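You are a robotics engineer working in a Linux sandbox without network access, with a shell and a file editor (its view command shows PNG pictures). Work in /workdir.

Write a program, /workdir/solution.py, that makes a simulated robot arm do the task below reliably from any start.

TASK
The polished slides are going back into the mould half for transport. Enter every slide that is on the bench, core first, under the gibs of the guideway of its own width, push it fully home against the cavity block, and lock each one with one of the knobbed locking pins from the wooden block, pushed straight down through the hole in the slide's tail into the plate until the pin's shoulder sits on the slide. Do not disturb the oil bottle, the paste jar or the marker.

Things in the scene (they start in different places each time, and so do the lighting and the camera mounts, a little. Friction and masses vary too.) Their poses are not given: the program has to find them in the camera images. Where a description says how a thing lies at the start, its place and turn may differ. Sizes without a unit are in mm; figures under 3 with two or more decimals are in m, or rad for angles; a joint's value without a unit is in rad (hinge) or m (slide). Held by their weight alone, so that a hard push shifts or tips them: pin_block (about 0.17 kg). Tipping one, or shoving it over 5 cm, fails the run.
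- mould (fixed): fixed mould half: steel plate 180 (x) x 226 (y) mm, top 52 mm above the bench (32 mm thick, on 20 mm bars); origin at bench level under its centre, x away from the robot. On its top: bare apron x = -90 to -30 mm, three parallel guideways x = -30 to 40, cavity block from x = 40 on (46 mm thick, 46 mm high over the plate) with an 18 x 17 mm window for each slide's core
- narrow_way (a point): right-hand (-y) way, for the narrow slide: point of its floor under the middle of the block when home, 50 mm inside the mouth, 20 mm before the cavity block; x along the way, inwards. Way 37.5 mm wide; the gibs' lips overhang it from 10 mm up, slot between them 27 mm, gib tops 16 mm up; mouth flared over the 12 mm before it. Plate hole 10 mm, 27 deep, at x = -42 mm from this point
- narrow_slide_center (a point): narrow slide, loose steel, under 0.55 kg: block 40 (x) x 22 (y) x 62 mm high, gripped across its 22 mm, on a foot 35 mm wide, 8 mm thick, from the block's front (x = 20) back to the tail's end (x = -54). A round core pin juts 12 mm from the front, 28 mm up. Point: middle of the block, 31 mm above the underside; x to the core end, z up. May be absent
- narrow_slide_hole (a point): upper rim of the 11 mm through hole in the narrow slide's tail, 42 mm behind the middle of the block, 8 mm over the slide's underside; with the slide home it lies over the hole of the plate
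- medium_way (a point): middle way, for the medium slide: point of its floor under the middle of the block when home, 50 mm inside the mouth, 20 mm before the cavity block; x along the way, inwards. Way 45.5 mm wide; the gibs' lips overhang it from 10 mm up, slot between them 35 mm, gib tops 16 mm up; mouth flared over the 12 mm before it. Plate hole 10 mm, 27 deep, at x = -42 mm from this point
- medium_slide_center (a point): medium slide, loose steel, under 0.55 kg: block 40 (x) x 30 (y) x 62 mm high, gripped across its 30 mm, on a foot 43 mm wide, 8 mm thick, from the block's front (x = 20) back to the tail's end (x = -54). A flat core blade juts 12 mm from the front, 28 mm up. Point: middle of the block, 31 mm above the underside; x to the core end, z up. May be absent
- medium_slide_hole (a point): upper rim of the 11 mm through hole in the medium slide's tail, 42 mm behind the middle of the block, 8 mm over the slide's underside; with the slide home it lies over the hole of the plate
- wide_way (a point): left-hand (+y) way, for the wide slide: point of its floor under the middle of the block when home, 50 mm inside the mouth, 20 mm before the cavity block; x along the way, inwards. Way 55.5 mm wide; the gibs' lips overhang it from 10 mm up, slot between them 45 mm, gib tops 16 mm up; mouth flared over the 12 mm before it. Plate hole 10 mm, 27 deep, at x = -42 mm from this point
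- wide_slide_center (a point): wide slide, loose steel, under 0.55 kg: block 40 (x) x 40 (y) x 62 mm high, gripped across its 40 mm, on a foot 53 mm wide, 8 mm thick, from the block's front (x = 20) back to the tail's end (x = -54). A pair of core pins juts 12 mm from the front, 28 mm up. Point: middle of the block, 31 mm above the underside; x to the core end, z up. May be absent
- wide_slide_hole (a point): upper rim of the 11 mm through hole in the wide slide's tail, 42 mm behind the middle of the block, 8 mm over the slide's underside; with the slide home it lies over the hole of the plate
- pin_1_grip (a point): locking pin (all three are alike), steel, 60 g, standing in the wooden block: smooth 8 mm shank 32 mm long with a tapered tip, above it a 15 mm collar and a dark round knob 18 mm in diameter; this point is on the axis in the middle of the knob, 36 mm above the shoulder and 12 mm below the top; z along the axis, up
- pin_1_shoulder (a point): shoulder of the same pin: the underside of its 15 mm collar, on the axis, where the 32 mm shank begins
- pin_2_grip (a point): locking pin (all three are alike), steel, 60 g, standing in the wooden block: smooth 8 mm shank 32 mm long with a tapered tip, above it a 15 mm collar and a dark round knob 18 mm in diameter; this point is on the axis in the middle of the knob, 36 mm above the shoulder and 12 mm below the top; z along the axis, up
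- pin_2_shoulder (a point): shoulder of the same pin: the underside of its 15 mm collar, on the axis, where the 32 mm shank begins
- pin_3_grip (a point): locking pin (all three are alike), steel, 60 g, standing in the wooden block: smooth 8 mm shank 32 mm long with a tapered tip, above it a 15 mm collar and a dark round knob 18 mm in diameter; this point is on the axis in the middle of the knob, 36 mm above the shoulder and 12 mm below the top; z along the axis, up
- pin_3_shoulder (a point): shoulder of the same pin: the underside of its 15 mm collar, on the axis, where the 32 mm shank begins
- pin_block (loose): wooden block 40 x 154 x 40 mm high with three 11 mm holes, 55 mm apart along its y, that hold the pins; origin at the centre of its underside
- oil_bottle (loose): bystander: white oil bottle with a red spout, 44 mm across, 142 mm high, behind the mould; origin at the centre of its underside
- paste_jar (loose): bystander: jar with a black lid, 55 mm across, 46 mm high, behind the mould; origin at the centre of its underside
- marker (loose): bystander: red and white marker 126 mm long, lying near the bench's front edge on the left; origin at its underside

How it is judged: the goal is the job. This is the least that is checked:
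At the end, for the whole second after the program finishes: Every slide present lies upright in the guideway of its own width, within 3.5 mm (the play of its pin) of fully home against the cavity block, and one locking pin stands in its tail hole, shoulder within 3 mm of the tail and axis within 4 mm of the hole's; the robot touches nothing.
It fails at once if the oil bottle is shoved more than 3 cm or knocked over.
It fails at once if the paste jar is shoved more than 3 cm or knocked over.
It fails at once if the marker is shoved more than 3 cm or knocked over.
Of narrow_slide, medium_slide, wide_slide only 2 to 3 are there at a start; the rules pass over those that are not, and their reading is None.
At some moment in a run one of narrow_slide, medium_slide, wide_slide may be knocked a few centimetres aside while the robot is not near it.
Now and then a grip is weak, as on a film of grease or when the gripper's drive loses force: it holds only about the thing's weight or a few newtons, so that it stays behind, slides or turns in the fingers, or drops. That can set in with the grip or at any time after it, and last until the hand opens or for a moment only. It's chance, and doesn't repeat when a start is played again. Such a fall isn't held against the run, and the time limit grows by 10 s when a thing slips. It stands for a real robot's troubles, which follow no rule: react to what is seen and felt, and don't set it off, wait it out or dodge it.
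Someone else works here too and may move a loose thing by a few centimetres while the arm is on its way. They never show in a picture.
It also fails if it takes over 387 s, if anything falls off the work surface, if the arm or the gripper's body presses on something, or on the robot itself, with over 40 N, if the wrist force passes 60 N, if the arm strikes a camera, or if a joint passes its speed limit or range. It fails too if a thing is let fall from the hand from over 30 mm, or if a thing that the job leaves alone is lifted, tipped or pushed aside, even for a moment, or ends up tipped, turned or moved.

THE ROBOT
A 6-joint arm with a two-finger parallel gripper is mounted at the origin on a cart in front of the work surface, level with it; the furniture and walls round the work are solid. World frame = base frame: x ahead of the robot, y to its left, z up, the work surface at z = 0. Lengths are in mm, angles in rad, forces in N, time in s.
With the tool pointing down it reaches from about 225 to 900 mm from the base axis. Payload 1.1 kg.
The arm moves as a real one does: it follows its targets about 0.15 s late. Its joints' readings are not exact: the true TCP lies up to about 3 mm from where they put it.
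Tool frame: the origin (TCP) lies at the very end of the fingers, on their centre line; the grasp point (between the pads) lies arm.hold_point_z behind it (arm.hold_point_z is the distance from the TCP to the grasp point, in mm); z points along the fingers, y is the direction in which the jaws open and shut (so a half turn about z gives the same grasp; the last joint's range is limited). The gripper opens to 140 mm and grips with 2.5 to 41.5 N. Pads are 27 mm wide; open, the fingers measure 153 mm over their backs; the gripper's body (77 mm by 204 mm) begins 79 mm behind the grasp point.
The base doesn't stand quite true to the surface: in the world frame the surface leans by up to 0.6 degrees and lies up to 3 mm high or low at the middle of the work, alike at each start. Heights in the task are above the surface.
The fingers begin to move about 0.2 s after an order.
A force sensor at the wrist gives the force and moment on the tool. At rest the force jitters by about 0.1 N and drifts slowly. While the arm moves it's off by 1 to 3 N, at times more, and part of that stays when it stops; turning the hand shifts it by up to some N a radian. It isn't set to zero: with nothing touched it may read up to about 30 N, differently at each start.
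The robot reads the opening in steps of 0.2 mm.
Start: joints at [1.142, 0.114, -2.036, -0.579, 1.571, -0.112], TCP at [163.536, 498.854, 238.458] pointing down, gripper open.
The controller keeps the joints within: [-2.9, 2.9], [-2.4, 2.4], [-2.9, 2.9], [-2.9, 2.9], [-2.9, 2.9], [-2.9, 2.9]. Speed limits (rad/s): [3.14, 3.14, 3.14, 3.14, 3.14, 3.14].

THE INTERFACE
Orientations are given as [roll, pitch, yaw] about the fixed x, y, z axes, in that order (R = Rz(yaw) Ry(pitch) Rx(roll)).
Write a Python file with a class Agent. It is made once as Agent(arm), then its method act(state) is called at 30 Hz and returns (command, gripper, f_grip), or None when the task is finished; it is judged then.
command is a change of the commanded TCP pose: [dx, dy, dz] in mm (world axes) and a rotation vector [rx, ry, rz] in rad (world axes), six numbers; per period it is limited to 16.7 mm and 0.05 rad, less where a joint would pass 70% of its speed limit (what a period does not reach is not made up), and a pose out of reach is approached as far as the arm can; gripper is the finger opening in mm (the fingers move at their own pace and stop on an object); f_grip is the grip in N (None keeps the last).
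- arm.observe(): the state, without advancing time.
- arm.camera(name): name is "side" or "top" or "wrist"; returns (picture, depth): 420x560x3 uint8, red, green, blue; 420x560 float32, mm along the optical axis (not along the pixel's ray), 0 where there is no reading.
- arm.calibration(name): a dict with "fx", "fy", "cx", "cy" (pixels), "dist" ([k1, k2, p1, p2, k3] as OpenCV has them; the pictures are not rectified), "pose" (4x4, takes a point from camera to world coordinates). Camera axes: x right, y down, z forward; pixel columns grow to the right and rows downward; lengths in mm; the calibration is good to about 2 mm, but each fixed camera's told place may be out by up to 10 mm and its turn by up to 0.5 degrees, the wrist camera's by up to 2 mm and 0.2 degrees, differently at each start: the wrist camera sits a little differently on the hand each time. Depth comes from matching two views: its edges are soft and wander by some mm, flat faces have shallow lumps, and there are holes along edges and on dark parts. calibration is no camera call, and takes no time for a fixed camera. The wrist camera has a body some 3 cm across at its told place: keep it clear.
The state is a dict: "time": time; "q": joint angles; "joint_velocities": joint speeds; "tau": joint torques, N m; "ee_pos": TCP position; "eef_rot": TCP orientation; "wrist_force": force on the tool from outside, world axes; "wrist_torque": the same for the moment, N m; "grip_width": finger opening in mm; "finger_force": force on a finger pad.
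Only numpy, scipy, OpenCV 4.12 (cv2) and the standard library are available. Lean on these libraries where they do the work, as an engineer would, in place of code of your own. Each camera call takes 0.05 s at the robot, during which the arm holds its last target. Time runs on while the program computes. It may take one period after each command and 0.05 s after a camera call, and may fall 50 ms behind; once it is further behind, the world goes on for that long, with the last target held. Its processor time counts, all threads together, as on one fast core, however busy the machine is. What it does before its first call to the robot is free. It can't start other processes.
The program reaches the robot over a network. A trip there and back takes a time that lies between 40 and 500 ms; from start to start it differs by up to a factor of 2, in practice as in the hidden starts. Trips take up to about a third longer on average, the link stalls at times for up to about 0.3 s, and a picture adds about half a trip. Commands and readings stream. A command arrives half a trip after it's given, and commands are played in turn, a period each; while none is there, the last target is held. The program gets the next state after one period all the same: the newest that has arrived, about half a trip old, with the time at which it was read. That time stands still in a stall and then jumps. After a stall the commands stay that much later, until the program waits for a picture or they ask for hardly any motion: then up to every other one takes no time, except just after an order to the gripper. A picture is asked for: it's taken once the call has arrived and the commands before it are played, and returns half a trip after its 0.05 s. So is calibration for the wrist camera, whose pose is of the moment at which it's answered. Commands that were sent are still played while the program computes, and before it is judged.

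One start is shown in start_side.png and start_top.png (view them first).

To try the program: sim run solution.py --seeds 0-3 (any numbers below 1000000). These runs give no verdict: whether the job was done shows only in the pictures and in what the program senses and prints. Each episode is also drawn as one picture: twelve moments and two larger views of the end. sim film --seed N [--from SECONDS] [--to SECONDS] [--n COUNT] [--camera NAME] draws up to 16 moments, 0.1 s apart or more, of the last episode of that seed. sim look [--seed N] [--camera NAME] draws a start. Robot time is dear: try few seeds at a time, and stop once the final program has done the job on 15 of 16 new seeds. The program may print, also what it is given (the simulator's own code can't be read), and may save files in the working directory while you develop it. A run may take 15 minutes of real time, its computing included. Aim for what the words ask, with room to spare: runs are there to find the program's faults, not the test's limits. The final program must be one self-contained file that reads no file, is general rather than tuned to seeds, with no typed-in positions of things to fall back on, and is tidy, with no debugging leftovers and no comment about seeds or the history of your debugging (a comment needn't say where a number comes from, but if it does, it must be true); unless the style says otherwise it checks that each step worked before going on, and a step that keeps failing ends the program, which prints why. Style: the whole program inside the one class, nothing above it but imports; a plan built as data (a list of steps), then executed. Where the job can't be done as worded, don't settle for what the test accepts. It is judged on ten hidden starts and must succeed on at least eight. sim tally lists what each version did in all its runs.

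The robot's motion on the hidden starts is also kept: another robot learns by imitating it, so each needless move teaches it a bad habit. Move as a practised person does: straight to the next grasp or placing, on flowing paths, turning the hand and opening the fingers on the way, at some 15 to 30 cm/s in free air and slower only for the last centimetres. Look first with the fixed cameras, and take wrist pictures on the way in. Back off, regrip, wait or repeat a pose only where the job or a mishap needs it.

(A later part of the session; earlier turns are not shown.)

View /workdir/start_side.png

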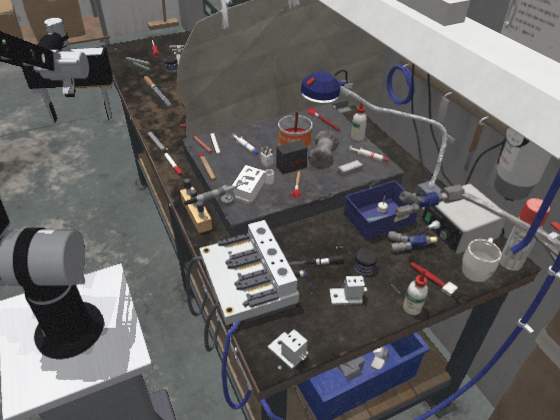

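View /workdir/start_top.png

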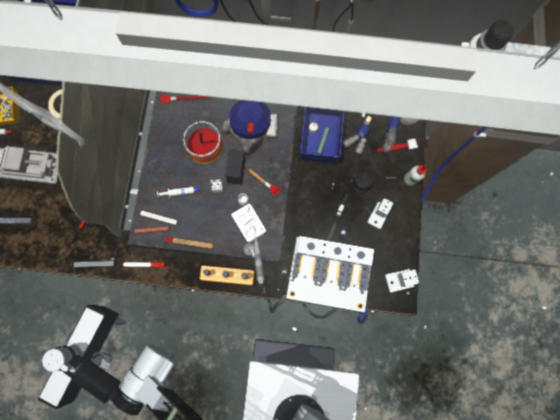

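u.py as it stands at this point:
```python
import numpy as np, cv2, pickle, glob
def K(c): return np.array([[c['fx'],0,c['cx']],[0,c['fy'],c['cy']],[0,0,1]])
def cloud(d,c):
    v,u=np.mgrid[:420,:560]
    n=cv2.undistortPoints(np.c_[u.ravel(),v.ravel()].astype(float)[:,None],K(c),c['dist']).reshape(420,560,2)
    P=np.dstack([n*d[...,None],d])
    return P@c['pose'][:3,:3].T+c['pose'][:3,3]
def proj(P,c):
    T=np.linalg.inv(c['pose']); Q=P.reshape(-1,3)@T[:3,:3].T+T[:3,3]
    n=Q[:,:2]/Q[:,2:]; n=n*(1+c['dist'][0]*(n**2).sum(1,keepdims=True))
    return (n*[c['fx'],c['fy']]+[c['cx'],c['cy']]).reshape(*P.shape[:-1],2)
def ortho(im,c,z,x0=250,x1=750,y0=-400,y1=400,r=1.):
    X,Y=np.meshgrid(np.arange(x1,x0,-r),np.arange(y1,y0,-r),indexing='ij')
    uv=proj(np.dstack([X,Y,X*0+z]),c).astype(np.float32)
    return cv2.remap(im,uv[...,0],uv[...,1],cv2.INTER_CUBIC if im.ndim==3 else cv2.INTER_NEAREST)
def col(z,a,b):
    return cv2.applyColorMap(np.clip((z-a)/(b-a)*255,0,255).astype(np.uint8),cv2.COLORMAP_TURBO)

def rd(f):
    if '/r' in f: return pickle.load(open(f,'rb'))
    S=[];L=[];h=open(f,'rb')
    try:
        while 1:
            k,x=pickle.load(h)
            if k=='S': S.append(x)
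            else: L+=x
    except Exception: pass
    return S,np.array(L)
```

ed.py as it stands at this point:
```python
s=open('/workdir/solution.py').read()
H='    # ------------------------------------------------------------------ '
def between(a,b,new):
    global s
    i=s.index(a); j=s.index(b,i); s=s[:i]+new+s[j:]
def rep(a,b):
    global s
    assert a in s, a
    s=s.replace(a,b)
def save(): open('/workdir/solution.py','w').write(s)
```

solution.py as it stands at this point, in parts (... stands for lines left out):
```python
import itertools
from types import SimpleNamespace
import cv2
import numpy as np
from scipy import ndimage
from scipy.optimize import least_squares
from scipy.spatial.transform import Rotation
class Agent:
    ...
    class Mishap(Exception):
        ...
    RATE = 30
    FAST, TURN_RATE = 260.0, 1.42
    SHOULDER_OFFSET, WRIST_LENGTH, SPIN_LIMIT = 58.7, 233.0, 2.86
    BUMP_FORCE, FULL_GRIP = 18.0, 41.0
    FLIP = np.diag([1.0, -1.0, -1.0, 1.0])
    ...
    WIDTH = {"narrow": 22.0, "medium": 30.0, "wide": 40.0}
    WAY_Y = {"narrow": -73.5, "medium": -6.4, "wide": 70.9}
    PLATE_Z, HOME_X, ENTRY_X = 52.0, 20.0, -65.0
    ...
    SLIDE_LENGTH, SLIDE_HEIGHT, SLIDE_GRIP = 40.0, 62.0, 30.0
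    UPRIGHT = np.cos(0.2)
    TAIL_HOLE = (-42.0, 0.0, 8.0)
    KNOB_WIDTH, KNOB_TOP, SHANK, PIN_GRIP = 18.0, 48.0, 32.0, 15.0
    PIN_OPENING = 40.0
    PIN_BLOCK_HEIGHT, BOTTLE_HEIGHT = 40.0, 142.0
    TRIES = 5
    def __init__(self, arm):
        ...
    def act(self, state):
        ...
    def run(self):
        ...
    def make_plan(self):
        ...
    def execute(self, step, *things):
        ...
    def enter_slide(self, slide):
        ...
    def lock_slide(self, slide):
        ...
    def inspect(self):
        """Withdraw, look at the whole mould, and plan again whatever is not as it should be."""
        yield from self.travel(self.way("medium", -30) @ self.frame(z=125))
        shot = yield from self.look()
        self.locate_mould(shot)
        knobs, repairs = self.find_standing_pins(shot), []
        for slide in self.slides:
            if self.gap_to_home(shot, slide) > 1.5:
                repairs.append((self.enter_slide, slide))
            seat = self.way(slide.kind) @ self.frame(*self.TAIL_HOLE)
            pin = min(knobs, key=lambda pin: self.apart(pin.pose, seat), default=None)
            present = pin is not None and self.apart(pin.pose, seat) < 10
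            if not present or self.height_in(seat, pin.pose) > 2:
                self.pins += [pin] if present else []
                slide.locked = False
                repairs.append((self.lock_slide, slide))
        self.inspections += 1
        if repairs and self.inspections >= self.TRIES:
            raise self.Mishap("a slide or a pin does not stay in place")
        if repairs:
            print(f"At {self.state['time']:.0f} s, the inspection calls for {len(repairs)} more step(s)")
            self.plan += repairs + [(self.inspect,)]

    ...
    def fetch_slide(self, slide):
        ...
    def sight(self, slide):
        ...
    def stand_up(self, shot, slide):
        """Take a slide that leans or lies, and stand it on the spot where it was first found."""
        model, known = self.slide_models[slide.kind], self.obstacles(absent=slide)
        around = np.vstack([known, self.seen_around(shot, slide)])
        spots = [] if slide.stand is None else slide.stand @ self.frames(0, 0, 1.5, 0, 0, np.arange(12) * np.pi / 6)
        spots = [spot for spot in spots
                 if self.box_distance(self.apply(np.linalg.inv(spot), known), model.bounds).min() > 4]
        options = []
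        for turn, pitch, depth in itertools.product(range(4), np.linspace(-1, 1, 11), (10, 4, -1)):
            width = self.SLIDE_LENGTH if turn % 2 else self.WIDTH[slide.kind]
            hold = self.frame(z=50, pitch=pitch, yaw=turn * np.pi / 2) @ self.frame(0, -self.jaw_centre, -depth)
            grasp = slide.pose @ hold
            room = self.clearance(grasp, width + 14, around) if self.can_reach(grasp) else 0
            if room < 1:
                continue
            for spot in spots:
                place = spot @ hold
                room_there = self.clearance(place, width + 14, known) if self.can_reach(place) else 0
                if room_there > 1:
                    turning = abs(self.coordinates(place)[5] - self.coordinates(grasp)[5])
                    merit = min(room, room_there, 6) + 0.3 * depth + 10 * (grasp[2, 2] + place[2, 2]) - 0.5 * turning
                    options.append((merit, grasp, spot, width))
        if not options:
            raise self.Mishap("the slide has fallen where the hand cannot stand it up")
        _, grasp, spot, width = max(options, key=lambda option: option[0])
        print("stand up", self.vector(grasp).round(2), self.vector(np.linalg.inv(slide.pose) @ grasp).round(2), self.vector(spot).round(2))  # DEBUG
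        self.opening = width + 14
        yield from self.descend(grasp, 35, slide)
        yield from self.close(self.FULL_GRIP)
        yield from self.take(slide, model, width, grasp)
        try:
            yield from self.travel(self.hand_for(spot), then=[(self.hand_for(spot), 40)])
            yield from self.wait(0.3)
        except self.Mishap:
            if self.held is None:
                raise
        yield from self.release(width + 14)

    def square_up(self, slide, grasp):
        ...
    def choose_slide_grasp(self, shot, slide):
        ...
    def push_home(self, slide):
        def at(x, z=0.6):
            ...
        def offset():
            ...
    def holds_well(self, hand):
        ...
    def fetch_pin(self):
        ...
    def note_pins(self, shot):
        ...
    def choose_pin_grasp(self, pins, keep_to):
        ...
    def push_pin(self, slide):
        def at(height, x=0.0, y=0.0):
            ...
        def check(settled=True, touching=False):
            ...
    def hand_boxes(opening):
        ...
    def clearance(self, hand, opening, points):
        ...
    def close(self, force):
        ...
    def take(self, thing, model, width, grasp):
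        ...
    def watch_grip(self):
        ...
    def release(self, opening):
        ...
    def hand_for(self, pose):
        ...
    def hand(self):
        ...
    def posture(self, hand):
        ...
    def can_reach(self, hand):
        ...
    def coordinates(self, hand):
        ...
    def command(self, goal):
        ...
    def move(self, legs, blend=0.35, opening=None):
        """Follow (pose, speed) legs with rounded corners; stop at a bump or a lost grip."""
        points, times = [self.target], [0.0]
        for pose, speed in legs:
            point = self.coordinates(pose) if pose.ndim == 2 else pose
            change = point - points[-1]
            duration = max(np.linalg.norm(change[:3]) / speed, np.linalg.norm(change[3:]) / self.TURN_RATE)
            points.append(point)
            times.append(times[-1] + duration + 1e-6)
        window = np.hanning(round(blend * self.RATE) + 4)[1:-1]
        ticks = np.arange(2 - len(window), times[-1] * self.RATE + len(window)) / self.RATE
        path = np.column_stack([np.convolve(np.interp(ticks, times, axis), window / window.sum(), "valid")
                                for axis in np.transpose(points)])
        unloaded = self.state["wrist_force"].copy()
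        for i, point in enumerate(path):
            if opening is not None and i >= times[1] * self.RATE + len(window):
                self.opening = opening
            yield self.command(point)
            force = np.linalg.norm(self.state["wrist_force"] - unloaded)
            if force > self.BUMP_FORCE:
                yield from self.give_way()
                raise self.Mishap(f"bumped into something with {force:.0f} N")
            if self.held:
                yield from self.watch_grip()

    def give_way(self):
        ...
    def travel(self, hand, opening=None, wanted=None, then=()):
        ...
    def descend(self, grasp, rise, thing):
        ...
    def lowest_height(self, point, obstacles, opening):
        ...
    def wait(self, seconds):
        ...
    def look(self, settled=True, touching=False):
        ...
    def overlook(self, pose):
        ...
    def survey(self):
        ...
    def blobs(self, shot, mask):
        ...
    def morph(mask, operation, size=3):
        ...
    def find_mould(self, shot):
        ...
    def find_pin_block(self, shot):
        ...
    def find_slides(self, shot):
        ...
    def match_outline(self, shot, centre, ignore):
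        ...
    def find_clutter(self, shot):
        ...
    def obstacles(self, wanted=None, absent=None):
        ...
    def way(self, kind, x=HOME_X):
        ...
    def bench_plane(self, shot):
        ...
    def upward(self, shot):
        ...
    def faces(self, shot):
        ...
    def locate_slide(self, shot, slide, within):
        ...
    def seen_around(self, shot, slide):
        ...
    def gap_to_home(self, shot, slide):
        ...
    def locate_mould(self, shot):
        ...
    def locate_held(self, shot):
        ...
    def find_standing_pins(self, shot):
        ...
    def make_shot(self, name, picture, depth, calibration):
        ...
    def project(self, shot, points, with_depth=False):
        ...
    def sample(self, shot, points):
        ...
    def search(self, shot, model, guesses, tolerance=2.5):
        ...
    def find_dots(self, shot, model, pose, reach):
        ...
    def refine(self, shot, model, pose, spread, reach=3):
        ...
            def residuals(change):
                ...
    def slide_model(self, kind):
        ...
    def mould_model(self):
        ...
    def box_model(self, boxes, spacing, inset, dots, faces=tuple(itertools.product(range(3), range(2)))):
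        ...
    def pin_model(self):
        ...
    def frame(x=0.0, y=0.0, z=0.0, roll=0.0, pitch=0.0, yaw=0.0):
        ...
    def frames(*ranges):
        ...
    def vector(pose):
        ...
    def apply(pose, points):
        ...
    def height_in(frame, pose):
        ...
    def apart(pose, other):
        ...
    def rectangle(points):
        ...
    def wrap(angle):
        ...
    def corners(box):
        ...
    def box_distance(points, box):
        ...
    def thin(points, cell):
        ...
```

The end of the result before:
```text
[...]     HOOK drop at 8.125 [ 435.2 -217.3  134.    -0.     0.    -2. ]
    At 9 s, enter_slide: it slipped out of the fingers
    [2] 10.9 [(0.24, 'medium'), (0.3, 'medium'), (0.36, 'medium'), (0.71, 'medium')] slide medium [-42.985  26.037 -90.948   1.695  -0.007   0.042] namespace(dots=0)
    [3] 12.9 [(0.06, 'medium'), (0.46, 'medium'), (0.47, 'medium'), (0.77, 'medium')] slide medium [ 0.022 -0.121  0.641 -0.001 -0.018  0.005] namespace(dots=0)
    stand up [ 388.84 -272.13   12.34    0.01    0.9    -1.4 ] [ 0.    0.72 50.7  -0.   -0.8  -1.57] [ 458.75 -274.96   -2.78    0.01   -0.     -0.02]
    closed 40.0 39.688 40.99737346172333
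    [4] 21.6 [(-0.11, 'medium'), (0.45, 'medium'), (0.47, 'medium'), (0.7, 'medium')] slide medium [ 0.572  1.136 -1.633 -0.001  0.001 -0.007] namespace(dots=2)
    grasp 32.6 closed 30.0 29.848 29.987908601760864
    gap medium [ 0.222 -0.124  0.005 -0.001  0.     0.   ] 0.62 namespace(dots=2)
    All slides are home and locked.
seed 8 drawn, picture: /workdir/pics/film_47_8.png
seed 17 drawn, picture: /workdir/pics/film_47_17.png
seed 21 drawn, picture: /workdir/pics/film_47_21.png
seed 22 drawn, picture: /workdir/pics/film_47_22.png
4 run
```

```bash
cd /workdir; python3 - <<'E'
from u import *
np.set_printoptions(linewidth=200,suppress=True,precision=2)
S,L=rd('d/s220210155.pk'); I=[S[2]['im'][...,::-1],S[3]['im'][...,::-1]]
cv2.imwrite('a.png',np.hstack(I))
E
sim film --seed 22 --from 12 --to 21 --n 12 --camera side
```

View /workdir/pics/film_47_8.png

View /workdir/a.png

```text
picture: /workdir/pics/part_1_22.png
```

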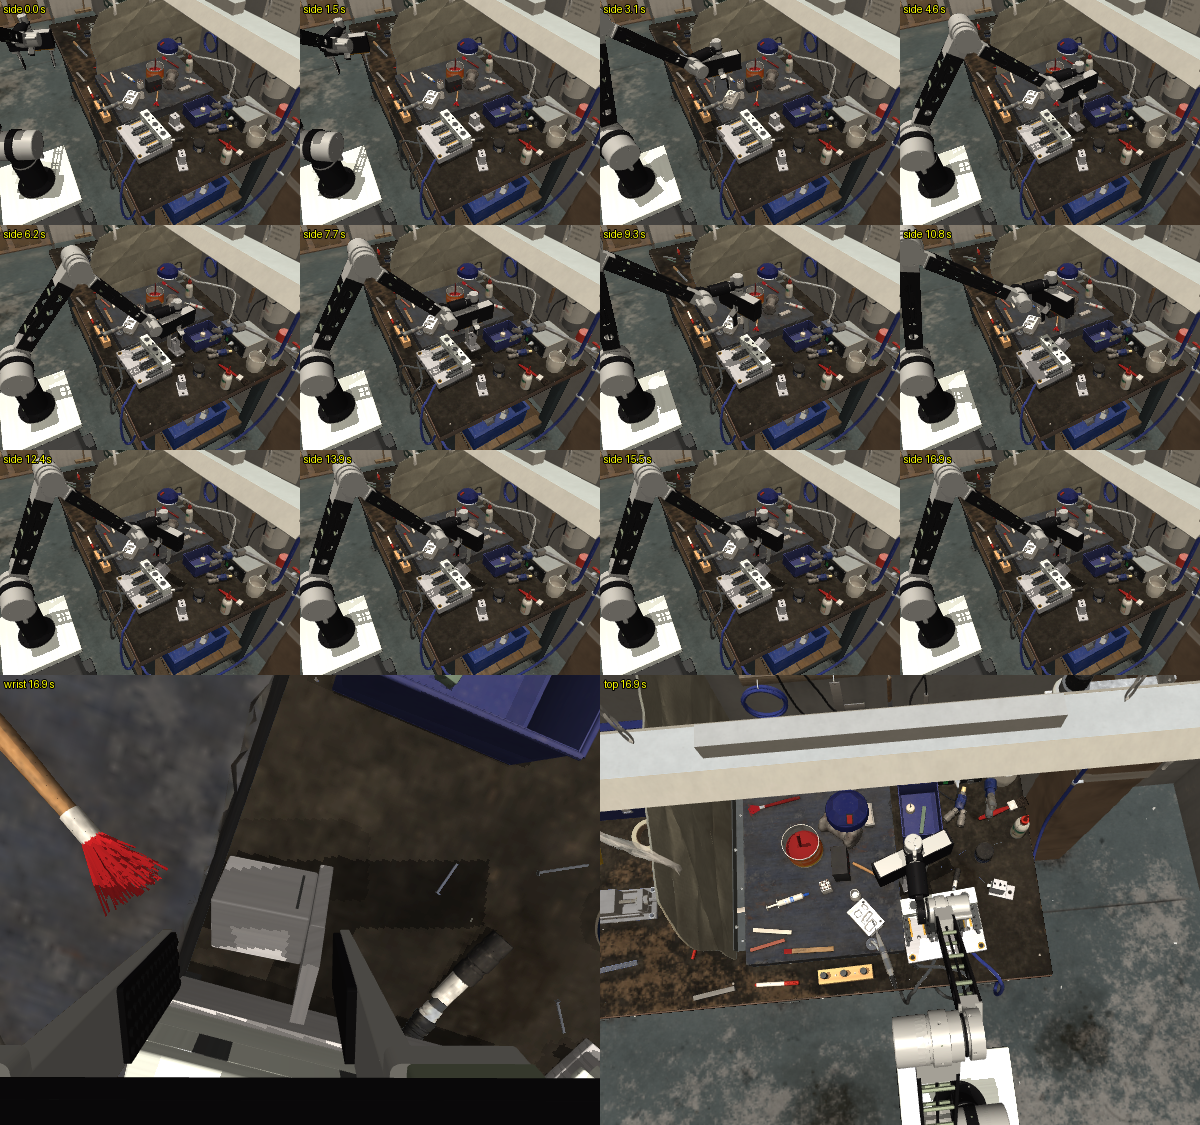

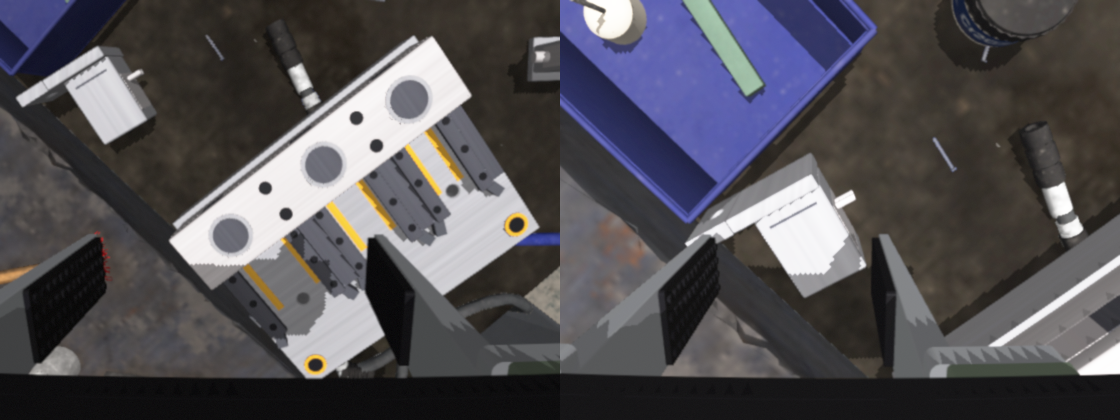

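```bash
cd /workdir; python3 - <<'E'
from ed import *
rep("self.frames(0, 0, 1.5, 0, 0, np.arange(12)","self.frames(0, 0, 3, 0, 0, np.arange(12)")
rep("then=[(self.hand_for(spot), 40)]","then=[(self.hand_for(spot), 15)]")
rep("if self.gap_to_home(shot, slide) > 1.5:","if self.gap_to_home(shot, slide) > 1.2:")
rep("i >= times[1] * self.RATE + len(window):","i >= min(times[1] * self.RATE + len(window), len(path) - 1):")
save()
E
cp solution.py debug_version.py; grep -v '# DEBUG' debug_version.py > solution.py; cat solution.py; awk 'length>120{print FILENAME": "FNR}' solution.py
```

```text
import itertools
from types import SimpleNamespace

import cv2
import numpy as np
from scipy import ndimage
from scipy.optimize import least_squares
from scipy.spatial.transform import Rotation


class Agent:
    """Enters the slides into their guideways and locks each one with a pin.

    The top camera gives a rough survey, from which a list of steps is built. Each step
    is a generator of commands. Before a grasp or an insertion the wrist camera measures
    the target and the held thing in one picture, so that calibration errors cancel.

    Poses are 4x4 matrices. The hand frame is the tool frame turned over: origin at the
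    TCP, z up along the fingers, x towards the camera. A slide's frame lies on its
    underside below the middle of the block, a pin's at its shoulder. Units: mm, rad, N.
    """

    class Mishap(Exception):
        """A step did not work out."""

    # Robot
    RATE = 30
    FAST, TURN_RATE = 260.0, 1.42
    SHOULDER_OFFSET, WRIST_LENGTH, SPIN_LIMIT = 58.7, 233.0, 2.86
    BUMP_FORCE, FULL_GRIP = 18.0, 41.0
    FLIP = np.diag([1.0, -1.0, -1.0, 1.0])

    # Mould: block width of each slide and y of its way
    WIDTH = {"narrow": 22.0, "medium": 30.0, "wide": 40.0}
    WAY_Y = {"narrow": -73.5, "medium": -6.4, "wide": 70.9}
    PLATE_Z, HOME_X, ENTRY_X = 52.0, 20.0, -65.0

    # Slides and pins
    SLIDE_LENGTH, SLIDE_HEIGHT, SLIDE_GRIP = 40.0, 62.0, 30.0
    UPRIGHT = np.cos(0.2)
    TAIL_HOLE = (-42.0, 0.0, 8.0)
    KNOB_WIDTH, KNOB_TOP, SHANK, PIN_GRIP = 18.0, 48.0, 32.0, 15.0
    PIN_OPENING = 40.0
    PIN_BLOCK_HEIGHT, BOTTLE_HEIGHT = 40.0, 142.0

    TRIES = 5

    def __init__(self, arm):
        cv2.setNumThreads(1)
        self.arm = arm
        self.state = None
        self.target = None
        self.opening, self.grip = 140.0, self.SLIDE_GRIP
        self.held = None
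        self.jaw_centre = 0.0
        self.inspections = 0
        self.rays = {}
        self.slide_models = {kind: self.slide_model(kind) for kind in self.WIDTH}
        self.mould_shape = self.mould_model()
        self.pin_shape = self.pin_model()
        self.program = self.run()

    def act(self, state):
        self.state = state
        command = next(self.program, None)
        return None if command is None else (command, self.opening, self.grip)

    # ------------------------------------------------------------------ plan

    def run(self):
        self.target = self.coordinates(self.hand())
        try:
            self.survey()
            self.plan = self.make_plan()
            while self.plan:
                yield from self.execute(*self.plan.pop(0))
            print("All slides are home and locked.")
        except self.Mishap as mishap:
            print("Stopped:", mishap)

    def make_plan(self):
        """Slides in the order in which the arm passes them, then their pins, then a last check."""
        slides = sorted(self.slides, key=lambda slide: self.apart(slide.pose, self.hand()))
        return ([(self.enter_slide, slide) for slide in slides]
                + [(self.lock_slide, slide) for slide in slides]
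                + [(self.inspect,)])

    def execute(self, step, *things):
        for _ in range(self.TRIES):
            try:
                yield from step(*things)
                return
            except self.Mishap as mishap:
                reason = f"{step.__name__}: {mishap}"
                print(f"At {self.state['time']:.0f} s, {reason}")
        raise self.Mishap(f"{reason} ({self.TRIES} tries)")

    def enter_slide(self, slide):
        if self.held is None:
            yield from self.fetch_slide(slide)
        yield from self.push_home(slide)

    def lock_slide(self, slide):
        if self.held is None:
            yield from self.fetch_pin()
        yield from self.push_pin(slide)

    def inspect(self):
        """Withdraw, look at the whole mould, and plan again whatever is not as it should be."""
        yield from self.travel(self.way("medium", -30) @ self.frame(z=125))
        shot = yield from self.look()
        self.locate_mould(shot)
        knobs, repairs = self.find_standing_pins(shot), []
        for slide in self.slides:
            if self.gap_to_home(shot, slide) > 1.2:
                repairs.append((self.enter_slide, slide))
            seat = self.way(slide.kind) @ self.frame(*self.TAIL_HOLE)
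            pin = min(knobs, key=lambda pin: self.apart(pin.pose, seat), default=None)
            present = pin is not None and self.apart(pin.pose, seat) < 10
            if not present or self.height_in(seat, pin.pose) > 2:
                self.pins += [pin] if present else []
                slide.locked = False
                repairs.append((self.lock_slide, slide))
        self.inspections += 1
        if repairs and self.inspections >= self.TRIES:
            raise self.Mishap("a slide or a pin does not stay in place")
        if repairs:
            print(f"At {self.state['time']:.0f} s, the inspection calls for {len(repairs)} more step(s)")
            self.plan += repairs + [(self.inspect,)]

    # ------------------------------------------------------------------ slides

    def fetch_slide(self, slide):
        shot = yield from self.sight(slide)
        if slide.pose[2, 2] < self.UPRIGHT:
            yield from self.stand_up(shot, slide)
            shot = yield from self.sight(slide)
            if slide.pose[2, 2] < self.UPRIGHT:
                raise self.Mishap("the slide has fallen over again")
        if slide.stand is None:
            slide.stand = slide.pose
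        grasp, self.opening = self.choose_slide_grasp(shot, slide)
        yield from self.descend(grasp, self.SLIDE_HEIGHT + 10 - self.height_in(slide.pose, grasp), slide)
        yield from self.square_up(slide, grasp)
        slide.kind = min(self.WIDTH, key=lambda kind: abs(self.WIDTH[kind] - self.state["grip_width"]))
        yield from self.take(slide, self.slide_models[slide.kind], self.WIDTH[slide.kind], grasp)

    def sight(self, slide):
        """Bring the hand above a slide and measure it; follow it if it has been moved far."""
        if slide.lost:
            shot = yield from self.overlook(slide.pose)
            slide.pose = slide.pose @ self.frame(x=70, yaw=np.pi / 2)  # Where to look next if this fails.
            self.locate_slide(shot, slide, within=300)
        for _ in range(2):
            expected = slide.pose
            x, y, z = self.apply(expected, (0, 0, self.SLIDE_HEIGHT / 2))
            yaw = self.vector(expected)[5] if expected[2, 2] > self.UPRIGHT else self.target[5]
            yield from self.travel(self.frame(x, y, z + 66, yaw=yaw), opening=64.0, wanted=slide)
            shot = yield from self.look()
            self.locate_slide(shot, slide, within=70)
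            if self.apart(slide.pose, expected) < 30:
                break
        return shot

    def stand_up(self, shot, slide):
        """Take a slide that leans or lies, and stand it on the spot where it was first found."""
        model, known = self.slide_models[slide.kind], self.obstacles(absent=slide)
        around = np.vstack([known, self.seen_around(shot, slide)])
        spots = [] if slide.stand is None else slide.stand @ self.frames(0, 0, 3, 0, 0, np.arange(12) * np.pi / 6)
        spots = [spot for spot in spots
                 if self.box_distance(self.apply(np.linalg.inv(spot), known), model.bounds).min() > 4]
        options = []
        for turn, pitch, depth in itertools.product(range(4), np.linspace(-1, 1, 11), (10, 4, -1)):
            width = self.SLIDE_LENGTH if turn % 2 else self.WIDTH[slide.kind]
            hold = self.frame(z=50, pitch=pitch, yaw=turn * np.pi / 2) @ self.frame(0, -self.jaw_centre, -depth)
            grasp = slide.pose @ hold
            room = self.clearance(grasp, width + 14, around) if self.can_reach(grasp) else 0
            if room < 1:
                continue
            for spot in spots:
                place = spot @ hold
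                room_there = self.clearance(place, width + 14, known) if self.can_reach(place) else 0
                if room_there > 1:
                    turning = abs(self.coordinates(place)[5] - self.coordinates(grasp)[5])
                    merit = min(room, room_there, 6) + 0.3 * depth + 10 * (grasp[2, 2] + place[2, 2]) - 0.5 * turning
                    options.append((merit, grasp, spot, width))
        if not options:
            raise self.Mishap("the slide has fallen where the hand cannot stand it up")
        _, grasp, spot, width = max(options, key=lambda option: option[0])
        self.opening = width + 14
        yield from self.descend(grasp, 35, slide)
        yield from self.close(self.FULL_GRIP)
        yield from self.take(slide, model, width, grasp)
        try:
            yield from self.travel(self.hand_for(spot), then=[(self.hand_for(spot), 15)])
            yield from self.wait(0.3)
        except self.Mishap:
            if self.held is None:
                raise
        yield from self.release(width + 14)

    def square_up(self, slide, grasp):
        """Close on a slide. One that points where the wrist cannot turn is first turned on the spot."""
        opening, pose = self.opening, self.target
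        askew = self.wrap(self.vector(grasp)[5] - pose[5])
        yield from self.close(self.SLIDE_GRIP)
        if abs(askew) > 0.03 and self.state["grip_width"] > self.WIDTH[slide.kind] + 1:
            yield from self.move([(pose - (0, 0, -1.5, 0, 0, askew), 50)])
            yield from self.release(opening)
            yield from self.move([(pose, 50)])
            yield from self.close(self.SLIDE_GRIP)

    def choose_slide_grasp(self, shot, slide):
        """The deepest, most upright grasp of the block that keeps the hand clear."""
        width = self.WIDTH[slide.kind]
        points = np.vstack([self.seen_around(shot, slide), self.clutter[self.clutter[:, 2] > 104]])
        options = []
        for pitch, depth, gap in itertools.product((0, -.2, .2, -.35, .35), (28, 22, 17), (24, 14)):
            grasp = (slide.pose @ self.frame(0, -self.jaw_centre, self.SLIDE_HEIGHT - depth + 10, pitch=pitch)
                     @ self.frame(z=-10))
            room = self.clearance(self.frame(*self.coordinates(grasp)), width + gap, points)
            options.append((min(room, 10) - 12 * abs(pitch) + .2 * depth + .1 * gap, grasp, width + gap))
            if room >= 10 and len(options) == 1:
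                break
        return max(options, key=lambda option: option[0])[1:]

    def push_home(self, slide):
        def at(x, z=0.6):
            return self.hand_for(self.way(slide.kind, x) @ self.frame(z=z))

        def offset():
            return self.vector(np.linalg.inv(self.way(slide.kind, 0)) @ self.hand() @ self.held.pose)

        x, y, z, _, _, yaw = offset()
        entered = x > -52 and abs(y) < 6 and abs(z) < 5 and abs(yaw) < 0.25
        if not entered:
            yield from self.travel(at(self.ENTRY_X, 28))
        shot = yield from self.look(touching=entered)
        self.locate_mould(shot)
        self.locate_held(shot)
        legs = [] if entered else [(at(self.ENTRY_X, 12), 120), (at(self.ENTRY_X), 50)]
        x = offset()[0]
        legs += [(at(stop), speed) for stop, speed in ((-42, 70), (-25, 40), (self.HOME_X - 6, 90)) if stop > x]
        legs.append((at(self.HOME_X + 0.6), 22))
        if not entered and not self.holds_well(at(self.HOME_X)):
            legs = legs[:2]
        try:
            yield from self.move(legs, blend=0.25)
            yield from self.wait(0.15)
        except self.Mishap:
            if self.held is None or offset()[2] > 6:
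                raise
        yield from self.release(self.held.width + 18)
        shot = yield from self.look(settled=False)
        self.locate_mould(shot)
        gap = self.gap_to_home(shot, slide)
        if gap > 1:
            raise self.Mishap(f"the slide stopped {gap:.0f} mm short of home")

    def holds_well(self, hand):
        """Whether the slide, after any slip in the fingers, can be pushed home with the hand here."""
        x, _, z = self.apply(np.linalg.inv(self.held.pose), (0, 0, 8))
        return abs(x) < 14 and 28 < z < 58 and hand[2, 2] > np.cos(0.4)

    # ------------------------------------------------------------------ pins

    def fetch_pin(self):
        if not self.pins:
            self.note_pins((yield from self.overlook(self.pin_block)))
        pins, keep_to = self.pins, None
        for _ in range(2):
            expected, grasp = self.choose_pin_grasp(pins, keep_to)
            yield from self.travel(grasp @ self.frame(z=50), opening=self.PIN_OPENING)
            shot = yield from self.look()
            self.pins = [pin for pin in self.pins if pin is not expected]
            pins, keep_to = self.note_pins(shot), shot.hand
            pin, grasp = self.choose_pin_grasp(pins, keep_to)
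            if self.apart(pin.pose, expected.pose) < 18:
                break
        yield from self.descend(grasp, 28, pin)
        yield from self.close(self.PIN_GRIP)
        # The pin is round, so its frame may be turned to face the way the hand does.
        pin.pose = pin.pose @ self.frame(yaw=self.vector(np.linalg.inv(pin.pose) @ grasp)[5])
        yield from self.take(pin, self.pin_shape, self.KNOB_WIDTH, grasp)
        self.pins = [other for other in self.pins if other is not pin]

    def note_pins(self, shot):
        """Bring the list of free pins up to date with those in this picture, and return them."""
        seats = [self.way(slide.kind) @ self.frame(*self.TAIL_HOLE) for slide in self.slides if not slide.locked]
        seen = [pin for pin in self.find_standing_pins(shot)
                if abs(self.height_in(self.mould, pin.pose) - self.PIN_BLOCK_HEIGHT) < 6
                or any(self.apart(pin.pose, seat) < 15 for seat in seats)]
        self.pins = seen + [old for old in self.pins if all(self.apart(old.pose, pin.pose) > 35 for pin in seen)]
        return seen

    def choose_pin_grasp(self, pins, keep_to):
        """The pin, and the grasp of its knob, that keep the hand clear with the least travel and turning."""
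        if not pins:
            raise self.Mishap("no free pin is in view")
        obstacles, options = self.obstacles(), []
        for pin in pins:
            local = obstacles - pin.pose[:3, 3]
            points = obstacles[(np.linalg.norm(local[:, :2], axis=1) < 140) & (local[:, 2] > self.KNOB_TOP + 8)]
            upright = self.frame(*pin.pose[:3, 3] - self.mould[:3, 3]) @ self.mould
            for turn, lean in itertools.product(np.linspace(-np.pi / 2, np.pi / 2, 13), (0, -0.17, -0.3)):
                grasp = (upright @ self.frame(z=self.KNOB_TOP - 11, pitch=lean, yaw=turn)
                         @ self.frame(0, -self.jaw_centre, -8))
                merit = min(self.clearance(grasp, self.PIN_OPENING, points), 10) - 2 * abs(turn) + 10 * lean
                merit -= (0.04 if keep_to is None else 0.2) * self.apart(pin.pose, self.hand())
                if keep_to is not None:
< truncated lines 311-780 >
...ot, self.mould_shape,
                                  level @ pose @ self.frames(shifts, shifts, 0, 0, 0, [-.025, 0, .025]), tolerance=4.0)
            pose, _ = self.refine(shot, self.mould_shape, pose, (4, 4, 3, .02, .02, .03), reach=5)
        pose, fit = self.refine(shot, self.mould_shape, pose, (3, 3, 3, .002, .002, .005), reach=4)
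        if fit.dots < (6 if self.mould_is_rough else 2):
            raise self.Mishap("the mould's screws are not where they should be")
        if self.mould_is_rough:
            # The top camera's error is much the same for everything it saw.
            shift = self.frame(*pose[:3, 3] - self.mould[:3, 3])
            self.clutter = self.apply(shift, self.clutter)
            for thing in self.pins + [slide for slide in self.slides if not slide.known]:
                thing.pose = shift @ thing.pose
        self.mould, self.mould_is_rough = pose, False

    def locate_held(self, shot):
        """Measure how the held thing sits in the fingers, where it can slide and pivot."""
        held, is_pin = self.held, self.held.model is self.pin_shape
        spread = np.array((1, .01, 2, .001, .005, .001) if is_pin else (2, 2, 2, .005, .02, .02))
        pose, fit = self.refine(shot, held.model, shot.hand @ held.pose, spread, reach=4)
        _, score = self.search(shot, held.model, pose[None], tolerance=1.2)
        if score < 0.35 or (not is_pin and fit.dots < 2):
            pads, slipped = shot.hand @ self.frame(z=10), shot.hand @ held.pose
            for span, tolerance in ((np.linspace(-1, 1, 15), 2.5), (np.linspace(-0.15, 0.15, 7), 1.2)):
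                slips = self.frames(14 * span, 0, 24 * span, 0, 0.6 * span, 0)
                slipped, _ = self.search(shot, held.model, pads @ slips @ np.linalg.inv(pads) @ slipped, tolerance)
            slipped, refit = self.refine(shot, held.model, slipped, spread * (2, 1, 1, 1, 4, 1), reach=4)
            if self.search(shot, held.model, slipped[None], tolerance=1.2)[1] > score + 0.03:
                pose, fit = slipped, refit
        pose = np.linalg.inv(shot.hand) @ pose
        held.pose = pose
        if fit.dots == 2:
            self.jaw_centre = self.apply(pose, (0, 0, 45))[1]

    def find_standing_pins(self, shot):
        """Pins found by their knob tops, upright like the mould and turned as it is."""
        pins = []
        for face in self.faces(shot):
            if 12 < face.short and face.long < 22 and face.pose[2, 2] > 0.97:
                pose = self.mould.copy()
                pose[:3, 3] = face.middle - self.KNOB_TOP * pose[:3, 2]
                _, score = self.search(shot, self.pin_shape, pose[None])
                if score > 0.4:
                    pins.append(SimpleNamespace(pose=pose))
        return pins

    # ------------------------------------------------------------------ model fitting

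    def make_shot(self, name, picture, depth, calibration):
        focal = np.array([calibration["fx"], calibration["fy"]])
        centre = np.array([calibration["cx"], calibration["cy"]])
        matrix = np.vstack([np.c_[np.diag(focal), centre], [0, 0, 1]])
        if name not in self.rays:
            pixels = np.dstack(np.meshgrid(np.arange(depth.shape[1]), np.arange(depth.shape[0]))).astype(np.float32)
            rays = cv2.undistortPoints(pixels.reshape(-1, 1, 2), matrix, calibration["dist"])
            self.rays[name] = np.dstack([rays.reshape(pixels.shape), np.ones(depth.shape, np.float32)])
        pose = np.array(calibration["pose"])
        nearest = cv2.erode(np.where(depth > 0, depth, np.float32(1e4)), np.ones((5, 5), np.uint8))
        return SimpleNamespace(
            relief=depth - nearest, picture=picture, white=np.minimum.reduce(cv2.split(picture)), depth=depth,
            shade=np.log(cv2.cvtColor(picture, cv2.COLOR_RGB2GRAY) + np.float32(10)),
            valid=depth > 0, cloud=cv2.transform(self.rays[name] * depth[..., None], pose[:3]),
            pose=pose, focal=focal, centre=centre, radial=calibration["dist"][[0, 1, 4]])

    def project(self, shot, points, with_depth=False):
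        local = (points - shot.pose[:3, 3]) @ shot.pose[:3, :3]
        plane = local[..., :2] / local[..., 2:]
        r2 = np.minimum(plane[..., :1] ** 2 + plane[..., 1:] ** 2, 1.0)
        k1, k2, k3 = shot.radial
        pixels = plane * (1 + r2 * (k1 + r2 * (k2 + r2 * k3))) * shot.focal + shot.centre
        return (pixels, local[..., 2]) if with_depth else pixels

    def sample(self, shot, points):
        """Pixel of each point, and how far behind it the seen surface lies (nan: unseen)."""
        pixels, depth = self.project(shot, points, with_depth=True)
        column, row = np.moveaxis(np.rint(pixels).astype(int), -1, 0)
        inside = (row >= 0) & (row < shot.depth.shape[0]) & (column >= 0) & (column < shot.depth.shape[1])
        row, column = row * inside, column * inside
        seen = shot.depth[row, column]
        return (row, column), np.where(inside & (seen > 0), seen - depth, np.nan)

    def search(self, shot, model, guesses, tolerance=2.5):
        """The guess at which most of the model's surface is seen and least is seen through.

        Its score nears 1 when all of the surface that faces the camera and is not hidden is seen.
        """
        count = np.clip(60000 // len(guesses), 150, None)
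        points, normals = model.points[:count], model.normals[:count]
        camera = np.einsum("gi,gij->gj", shot.pose[:3, 3] - guesses[:, :3, 3], guesses[:, :3, :3])
        facing = (camera @ normals.T - np.sum(points * normals, axis=1)) / np.linalg.norm(camera, axis=1, keepdims=True)
        weight = np.sqrt(np.maximum(facing - 0.1, 0))
        index, behind = self.sample(shot, points @ np.swapaxes(guesses[:, :3, :3], 1, 2) + guesses[:, None, :3, 3])
        through = behind - shot.relief[index] > 2 * tolerance
        score = np.nansum(weight * np.exp(-(behind / tolerance) ** 2) - through * (0.3 + weight), axis=1)
        best = np.argmax(score)
        return guesses[best], score[best] / np.sum(weight[best] * np.where(behind[best] > -2 * tolerance, 1, 0.25))

    def find_dots(self, shot, model, pose, reach):
        """The model's dark round marks that show in the picture, and their pixels."""
        marks, pixels, step = [], [], 0.4
        for *centre, radius in model.dots:
            (row, _), behind = self.sample(shot, self.apply(pose, centre))
            if row == 0 or abs(behind) > 8:
                continue
            inner, extra = int((radius + 1.5) / step), int(reach / step)
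            y, x = np.mgrid[-inner - extra:inner + extra + 1, -inner - extra:inner + extra + 1] * step
            grid = self.project(shot, self.apply(pose, np.dstack([x, y, 0 * x]) + centre))
            patch = cv2.remap(shot.shade, grid.astype(np.float32), None, cv2.INTER_LINEAR)
            disc = np.clip(np.hypot(x, y) - radius + 0.5, 0, 1)[extra:-extra, extra:-extra]
            match = cv2.matchTemplate(patch, disc.astype(np.float32), cv2.TM_CCOEFF_NORMED)
            _, score, _, (j, i) = cv2.minMaxLoc(match)
            if score > 0.72 and 0 < min(i, j) and max(i, j) < 2 * extra:
                peak = [k + (a - c) / (2 * (a - 2 * b + c) - 1e-9)
                        for k, (a, b, c) in ((j, match[i, j - 1:j + 2]), (i, match[i - 1:i + 2, j]))]
                marks.append(centre)
                pixels.append(self.project(shot, self.apply(pose, np.r_[np.subtract(peak, extra) * step, 0] + centre)))
        return np.reshape(marks, (-1, 3)), np.reshape(pixels, (-1, 2))

    def refine(self, shot, model, pose, spread, reach=3):
        """Fit a pose to the marks and the depth; spread says how far each coordinate may be out."""
        marks, pixels = self.find_dots(shot, model, pose, reach)
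        change, fitted = np.zeros(6), pose
        for gate in (6.0, 2.5):
            points = self.apply(fitted, model.points)
            index, behind = self.sample(shot, points)
            view = shot.pose[:3, 3] - points
            facing = np.sum(view * (model.normals @ fitted[:3, :3].T), axis=1) / np.linalg.norm(view, axis=1)
            used = (np.abs(behind) < gate) & (facing > 0.2)
            seen, surface, normals = shot.cloud[index][used], model.points[used], model.normals[used]

            def residuals(change):
                trial = pose @ self.frame(*change)
                off_surface = np.sum(((seen - trial[:3, 3]) @ trial[:3, :3] - surface) * normals, axis=1)
                off_mark = self.project(shot, self.apply(trial, marks)) - pixels
                return np.r_[off_surface / 1.0, off_mark.ravel() / 0.3, change / spread]

            change = least_squares(residuals, change, loss="soft_l1", x_scale=spread, ftol=1e-4).x
            fitted = pose @ self.frame(*change)
        errors = np.linalg.norm(self.project(shot, self.apply(fitted, marks)) - pixels, axis=1)
        return fitted, SimpleNamespace(dots=int(np.sum(errors < 1.5)))

    # ------------------------------------------------------------------ shapes

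    def slide_model(self, kind):
        half = self.WIDTH[kind] / 2
        boxes = [[(-20, -half, 8), (20, half, self.SLIDE_HEIGHT)], [(-54, -half - 6.5, 0), (20, half + 6.5, 8)],
                 [(20, -4, 25), (32, 4, 31)]]
        model = self.box_model(boxes, 3.5, 1.5, [(x, 0, self.SLIDE_HEIGHT, 2.7) for x in (-14.3, 14.3)])
        quarter, width = np.pi / 2, 2 * half
        model.faces = [(self.frame(z=self.SLIDE_HEIGHT), (40, width)),
                       (self.frame(-17, roll=np.pi), (74, width + 13)),
                       (self.frame(0, half, 35, roll=-quarter), (40, 54)),
                       (self.frame(0, -half, 35, roll=quarter), (40, 54)),
                       (self.frame(20, 0, 31, pitch=quarter), (62, width + 6)),
                       (self.frame(-20, 0, 35, pitch=-quarter), (54, width))]
        return model

    def mould_model(self):
        boxes = [[(-90, -113, 20), (90, 113, self.PLATE_Z)], [(40, -106, self.PLATE_Z), (86, 106, 98)]]
        dots = [(x, y, 98.2, 4.5) for x in (52, 74) for y in (-40.4, 32.7)]
        dots += [(-76.4, y, 52.4, 6.3) for y in (-99.5, 99.5)]
        for kind, side in itertools.product(self.WIDTH, (-1, 1)):
            y = self.WAY_Y[kind] + side * (self.WIDTH[kind] / 2 + 9.2)
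            boxes.append([(-30, y - 5.5, self.PLATE_Z), (40, y + 5.5, 68)])
            dots += [(x, y, 68.2, 3.1) for x in (-20, 5, 30)]
        return self.box_model(boxes, 6.0, 3.0, dots, faces=[(2, 1)])

    def box_model(self, boxes, spacing, inset, dots, faces=tuple(itertools.product(range(3), range(2)))):
        """Points and normals on the outer faces of a set of boxes."""
        boxes, points, normals = np.array(boxes, float), [], []
        for box, (axis, side) in itertools.product(boxes, faces):
            ticks = [np.linspace(low + inset, high - inset, int((high - low - 2 * inset) / spacing) + 2)
                     for low, high in box.T]
            ticks[axis] = [box[side, axis]]
            face = np.array(list(itertools.product(*ticks)))
            normal = np.eye(3)[axis] * (2 * side - 1)
            face = face[np.all([self.box_distance(face + 2 * normal, other) > 1.5 for other in boxes], axis=0)]
            points.append(face)
            normals.append(np.tile(normal, (len(face), 1)))
        order = np.random.default_rng(0).permutation(sum(map(len, points)))
        return SimpleNamespace(points=np.vstack(points)[order], normals=np.vstack(normals)[order], dots=dots,
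                               corners=np.array([self.corners(box) for box in boxes]),
                               bounds=np.array([boxes[:, 0].min(axis=0), boxes[:, 1].max(axis=0)]))

    def pin_model(self):
        """The pin as the depth picture shows it: its round parts come out a little thin."""
        radius, points, normals = self.KNOB_WIDTH / 2, [], []
        for r, low, high in ((3.3, -26, -3), (6.7, 3, 21), (8.3, 26, 46)):
            angles = np.linspace(0, 2 * np.pi, 4 * round(0.8 * r), endpoint=False)
            for angle, z in itertools.product(angles, np.arange(low, high, 2.0)):
                points.append((r * np.cos(angle), r * np.sin(angle), z))
                normals.append((np.cos(angle), np.sin(angle), 0))
        for x, y in itertools.product(np.arange(-8, 9, 2.0), repeat=2):
            if np.hypot(x, y) < radius - 0.9:
                points.append((x, y, self.KNOB_TOP))
                normals.append((0, 0, 1))
        order = np.random.default_rng(0).permutation(len(points))
        return SimpleNamespace(points=np.array(points)[order], normals=np.array(normals)[order], dots=[],
                               bounds=np.array([(-radius, -radius, -self.SHANK), (radius, radius, self.KNOB_TOP)]))

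    # ------------------------------------------------------------------ geometry

    @staticmethod
    def frame(x=0.0, y=0.0, z=0.0, roll=0.0, pitch=0.0, yaw=0.0):
        pose = np.eye(4)
        pose[:3, :3] = Rotation.from_euler("xyz", (roll, pitch, yaw)).as_matrix()
        pose[:3, 3] = x, y, z
        return pose

    @staticmethod
    def frames(*ranges):
        """A frame for every combination of the given x, y, z, roll, pitch and yaw."""
        grid = np.stack(np.meshgrid(*ranges), axis=-1).reshape(-1, 6)
        poses = np.tile(np.eye(4), (len(grid), 1, 1))
        poses[:, :3, :3] = Rotation.from_euler("xyz", grid[:, 3:]).as_matrix()
        poses[:, :3, 3] = grid[:, :3]
        return poses

    @staticmethod
    def vector(pose):
        return np.r_[pose[:3, 3], Rotation.from_matrix(pose[:3, :3]).as_euler("xyz")]

    @staticmethod
    def apply(pose, points):
        return np.asarray(points) @ pose[:3, :3].T + pose[:3, 3]

    @staticmethod
    def height_in(frame, pose):
        return frame[:3, 2] @ (pose[:3, 3] - frame[:3, 3])

    @staticmethod
    def apart(pose, other):
        """Distance between two poses, seen from above."""
        return np.linalg.norm(pose[:2, 3] - other[:2, 3])

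    @staticmethod
    def rectangle(points):
        """Centre, short side, long side and direction of the long side of the points' outline."""
        centre, sizes, angle = cv2.minAreaRect(points[:, :2].astype(np.float32))
        return np.array(centre), min(sizes), max(sizes), np.radians(angle + 90 * (sizes[1] > sizes[0]))

    @staticmethod
    def wrap(angle):
        return (angle + np.pi) % (2 * np.pi) - np.pi

    @staticmethod
    def corners(box):
        return np.array(list(itertools.product(*np.transpose(box))))

    @staticmethod
    def box_distance(points, box):
        outside = np.maximum(box[0] - points, points - box[1])
        return np.linalg.norm(np.maximum(outside, 0), axis=-1) + np.minimum(outside.max(axis=-1), 0)

    @staticmethod
    def thin(points, cell):
        """The highest point of every square cell."""
        points = points[np.argsort(-points[:, 2])]
        return points[np.unique(np.floor(points[:, :2] / cell) @ (1e4, 1), return_index=True)[1]]
```

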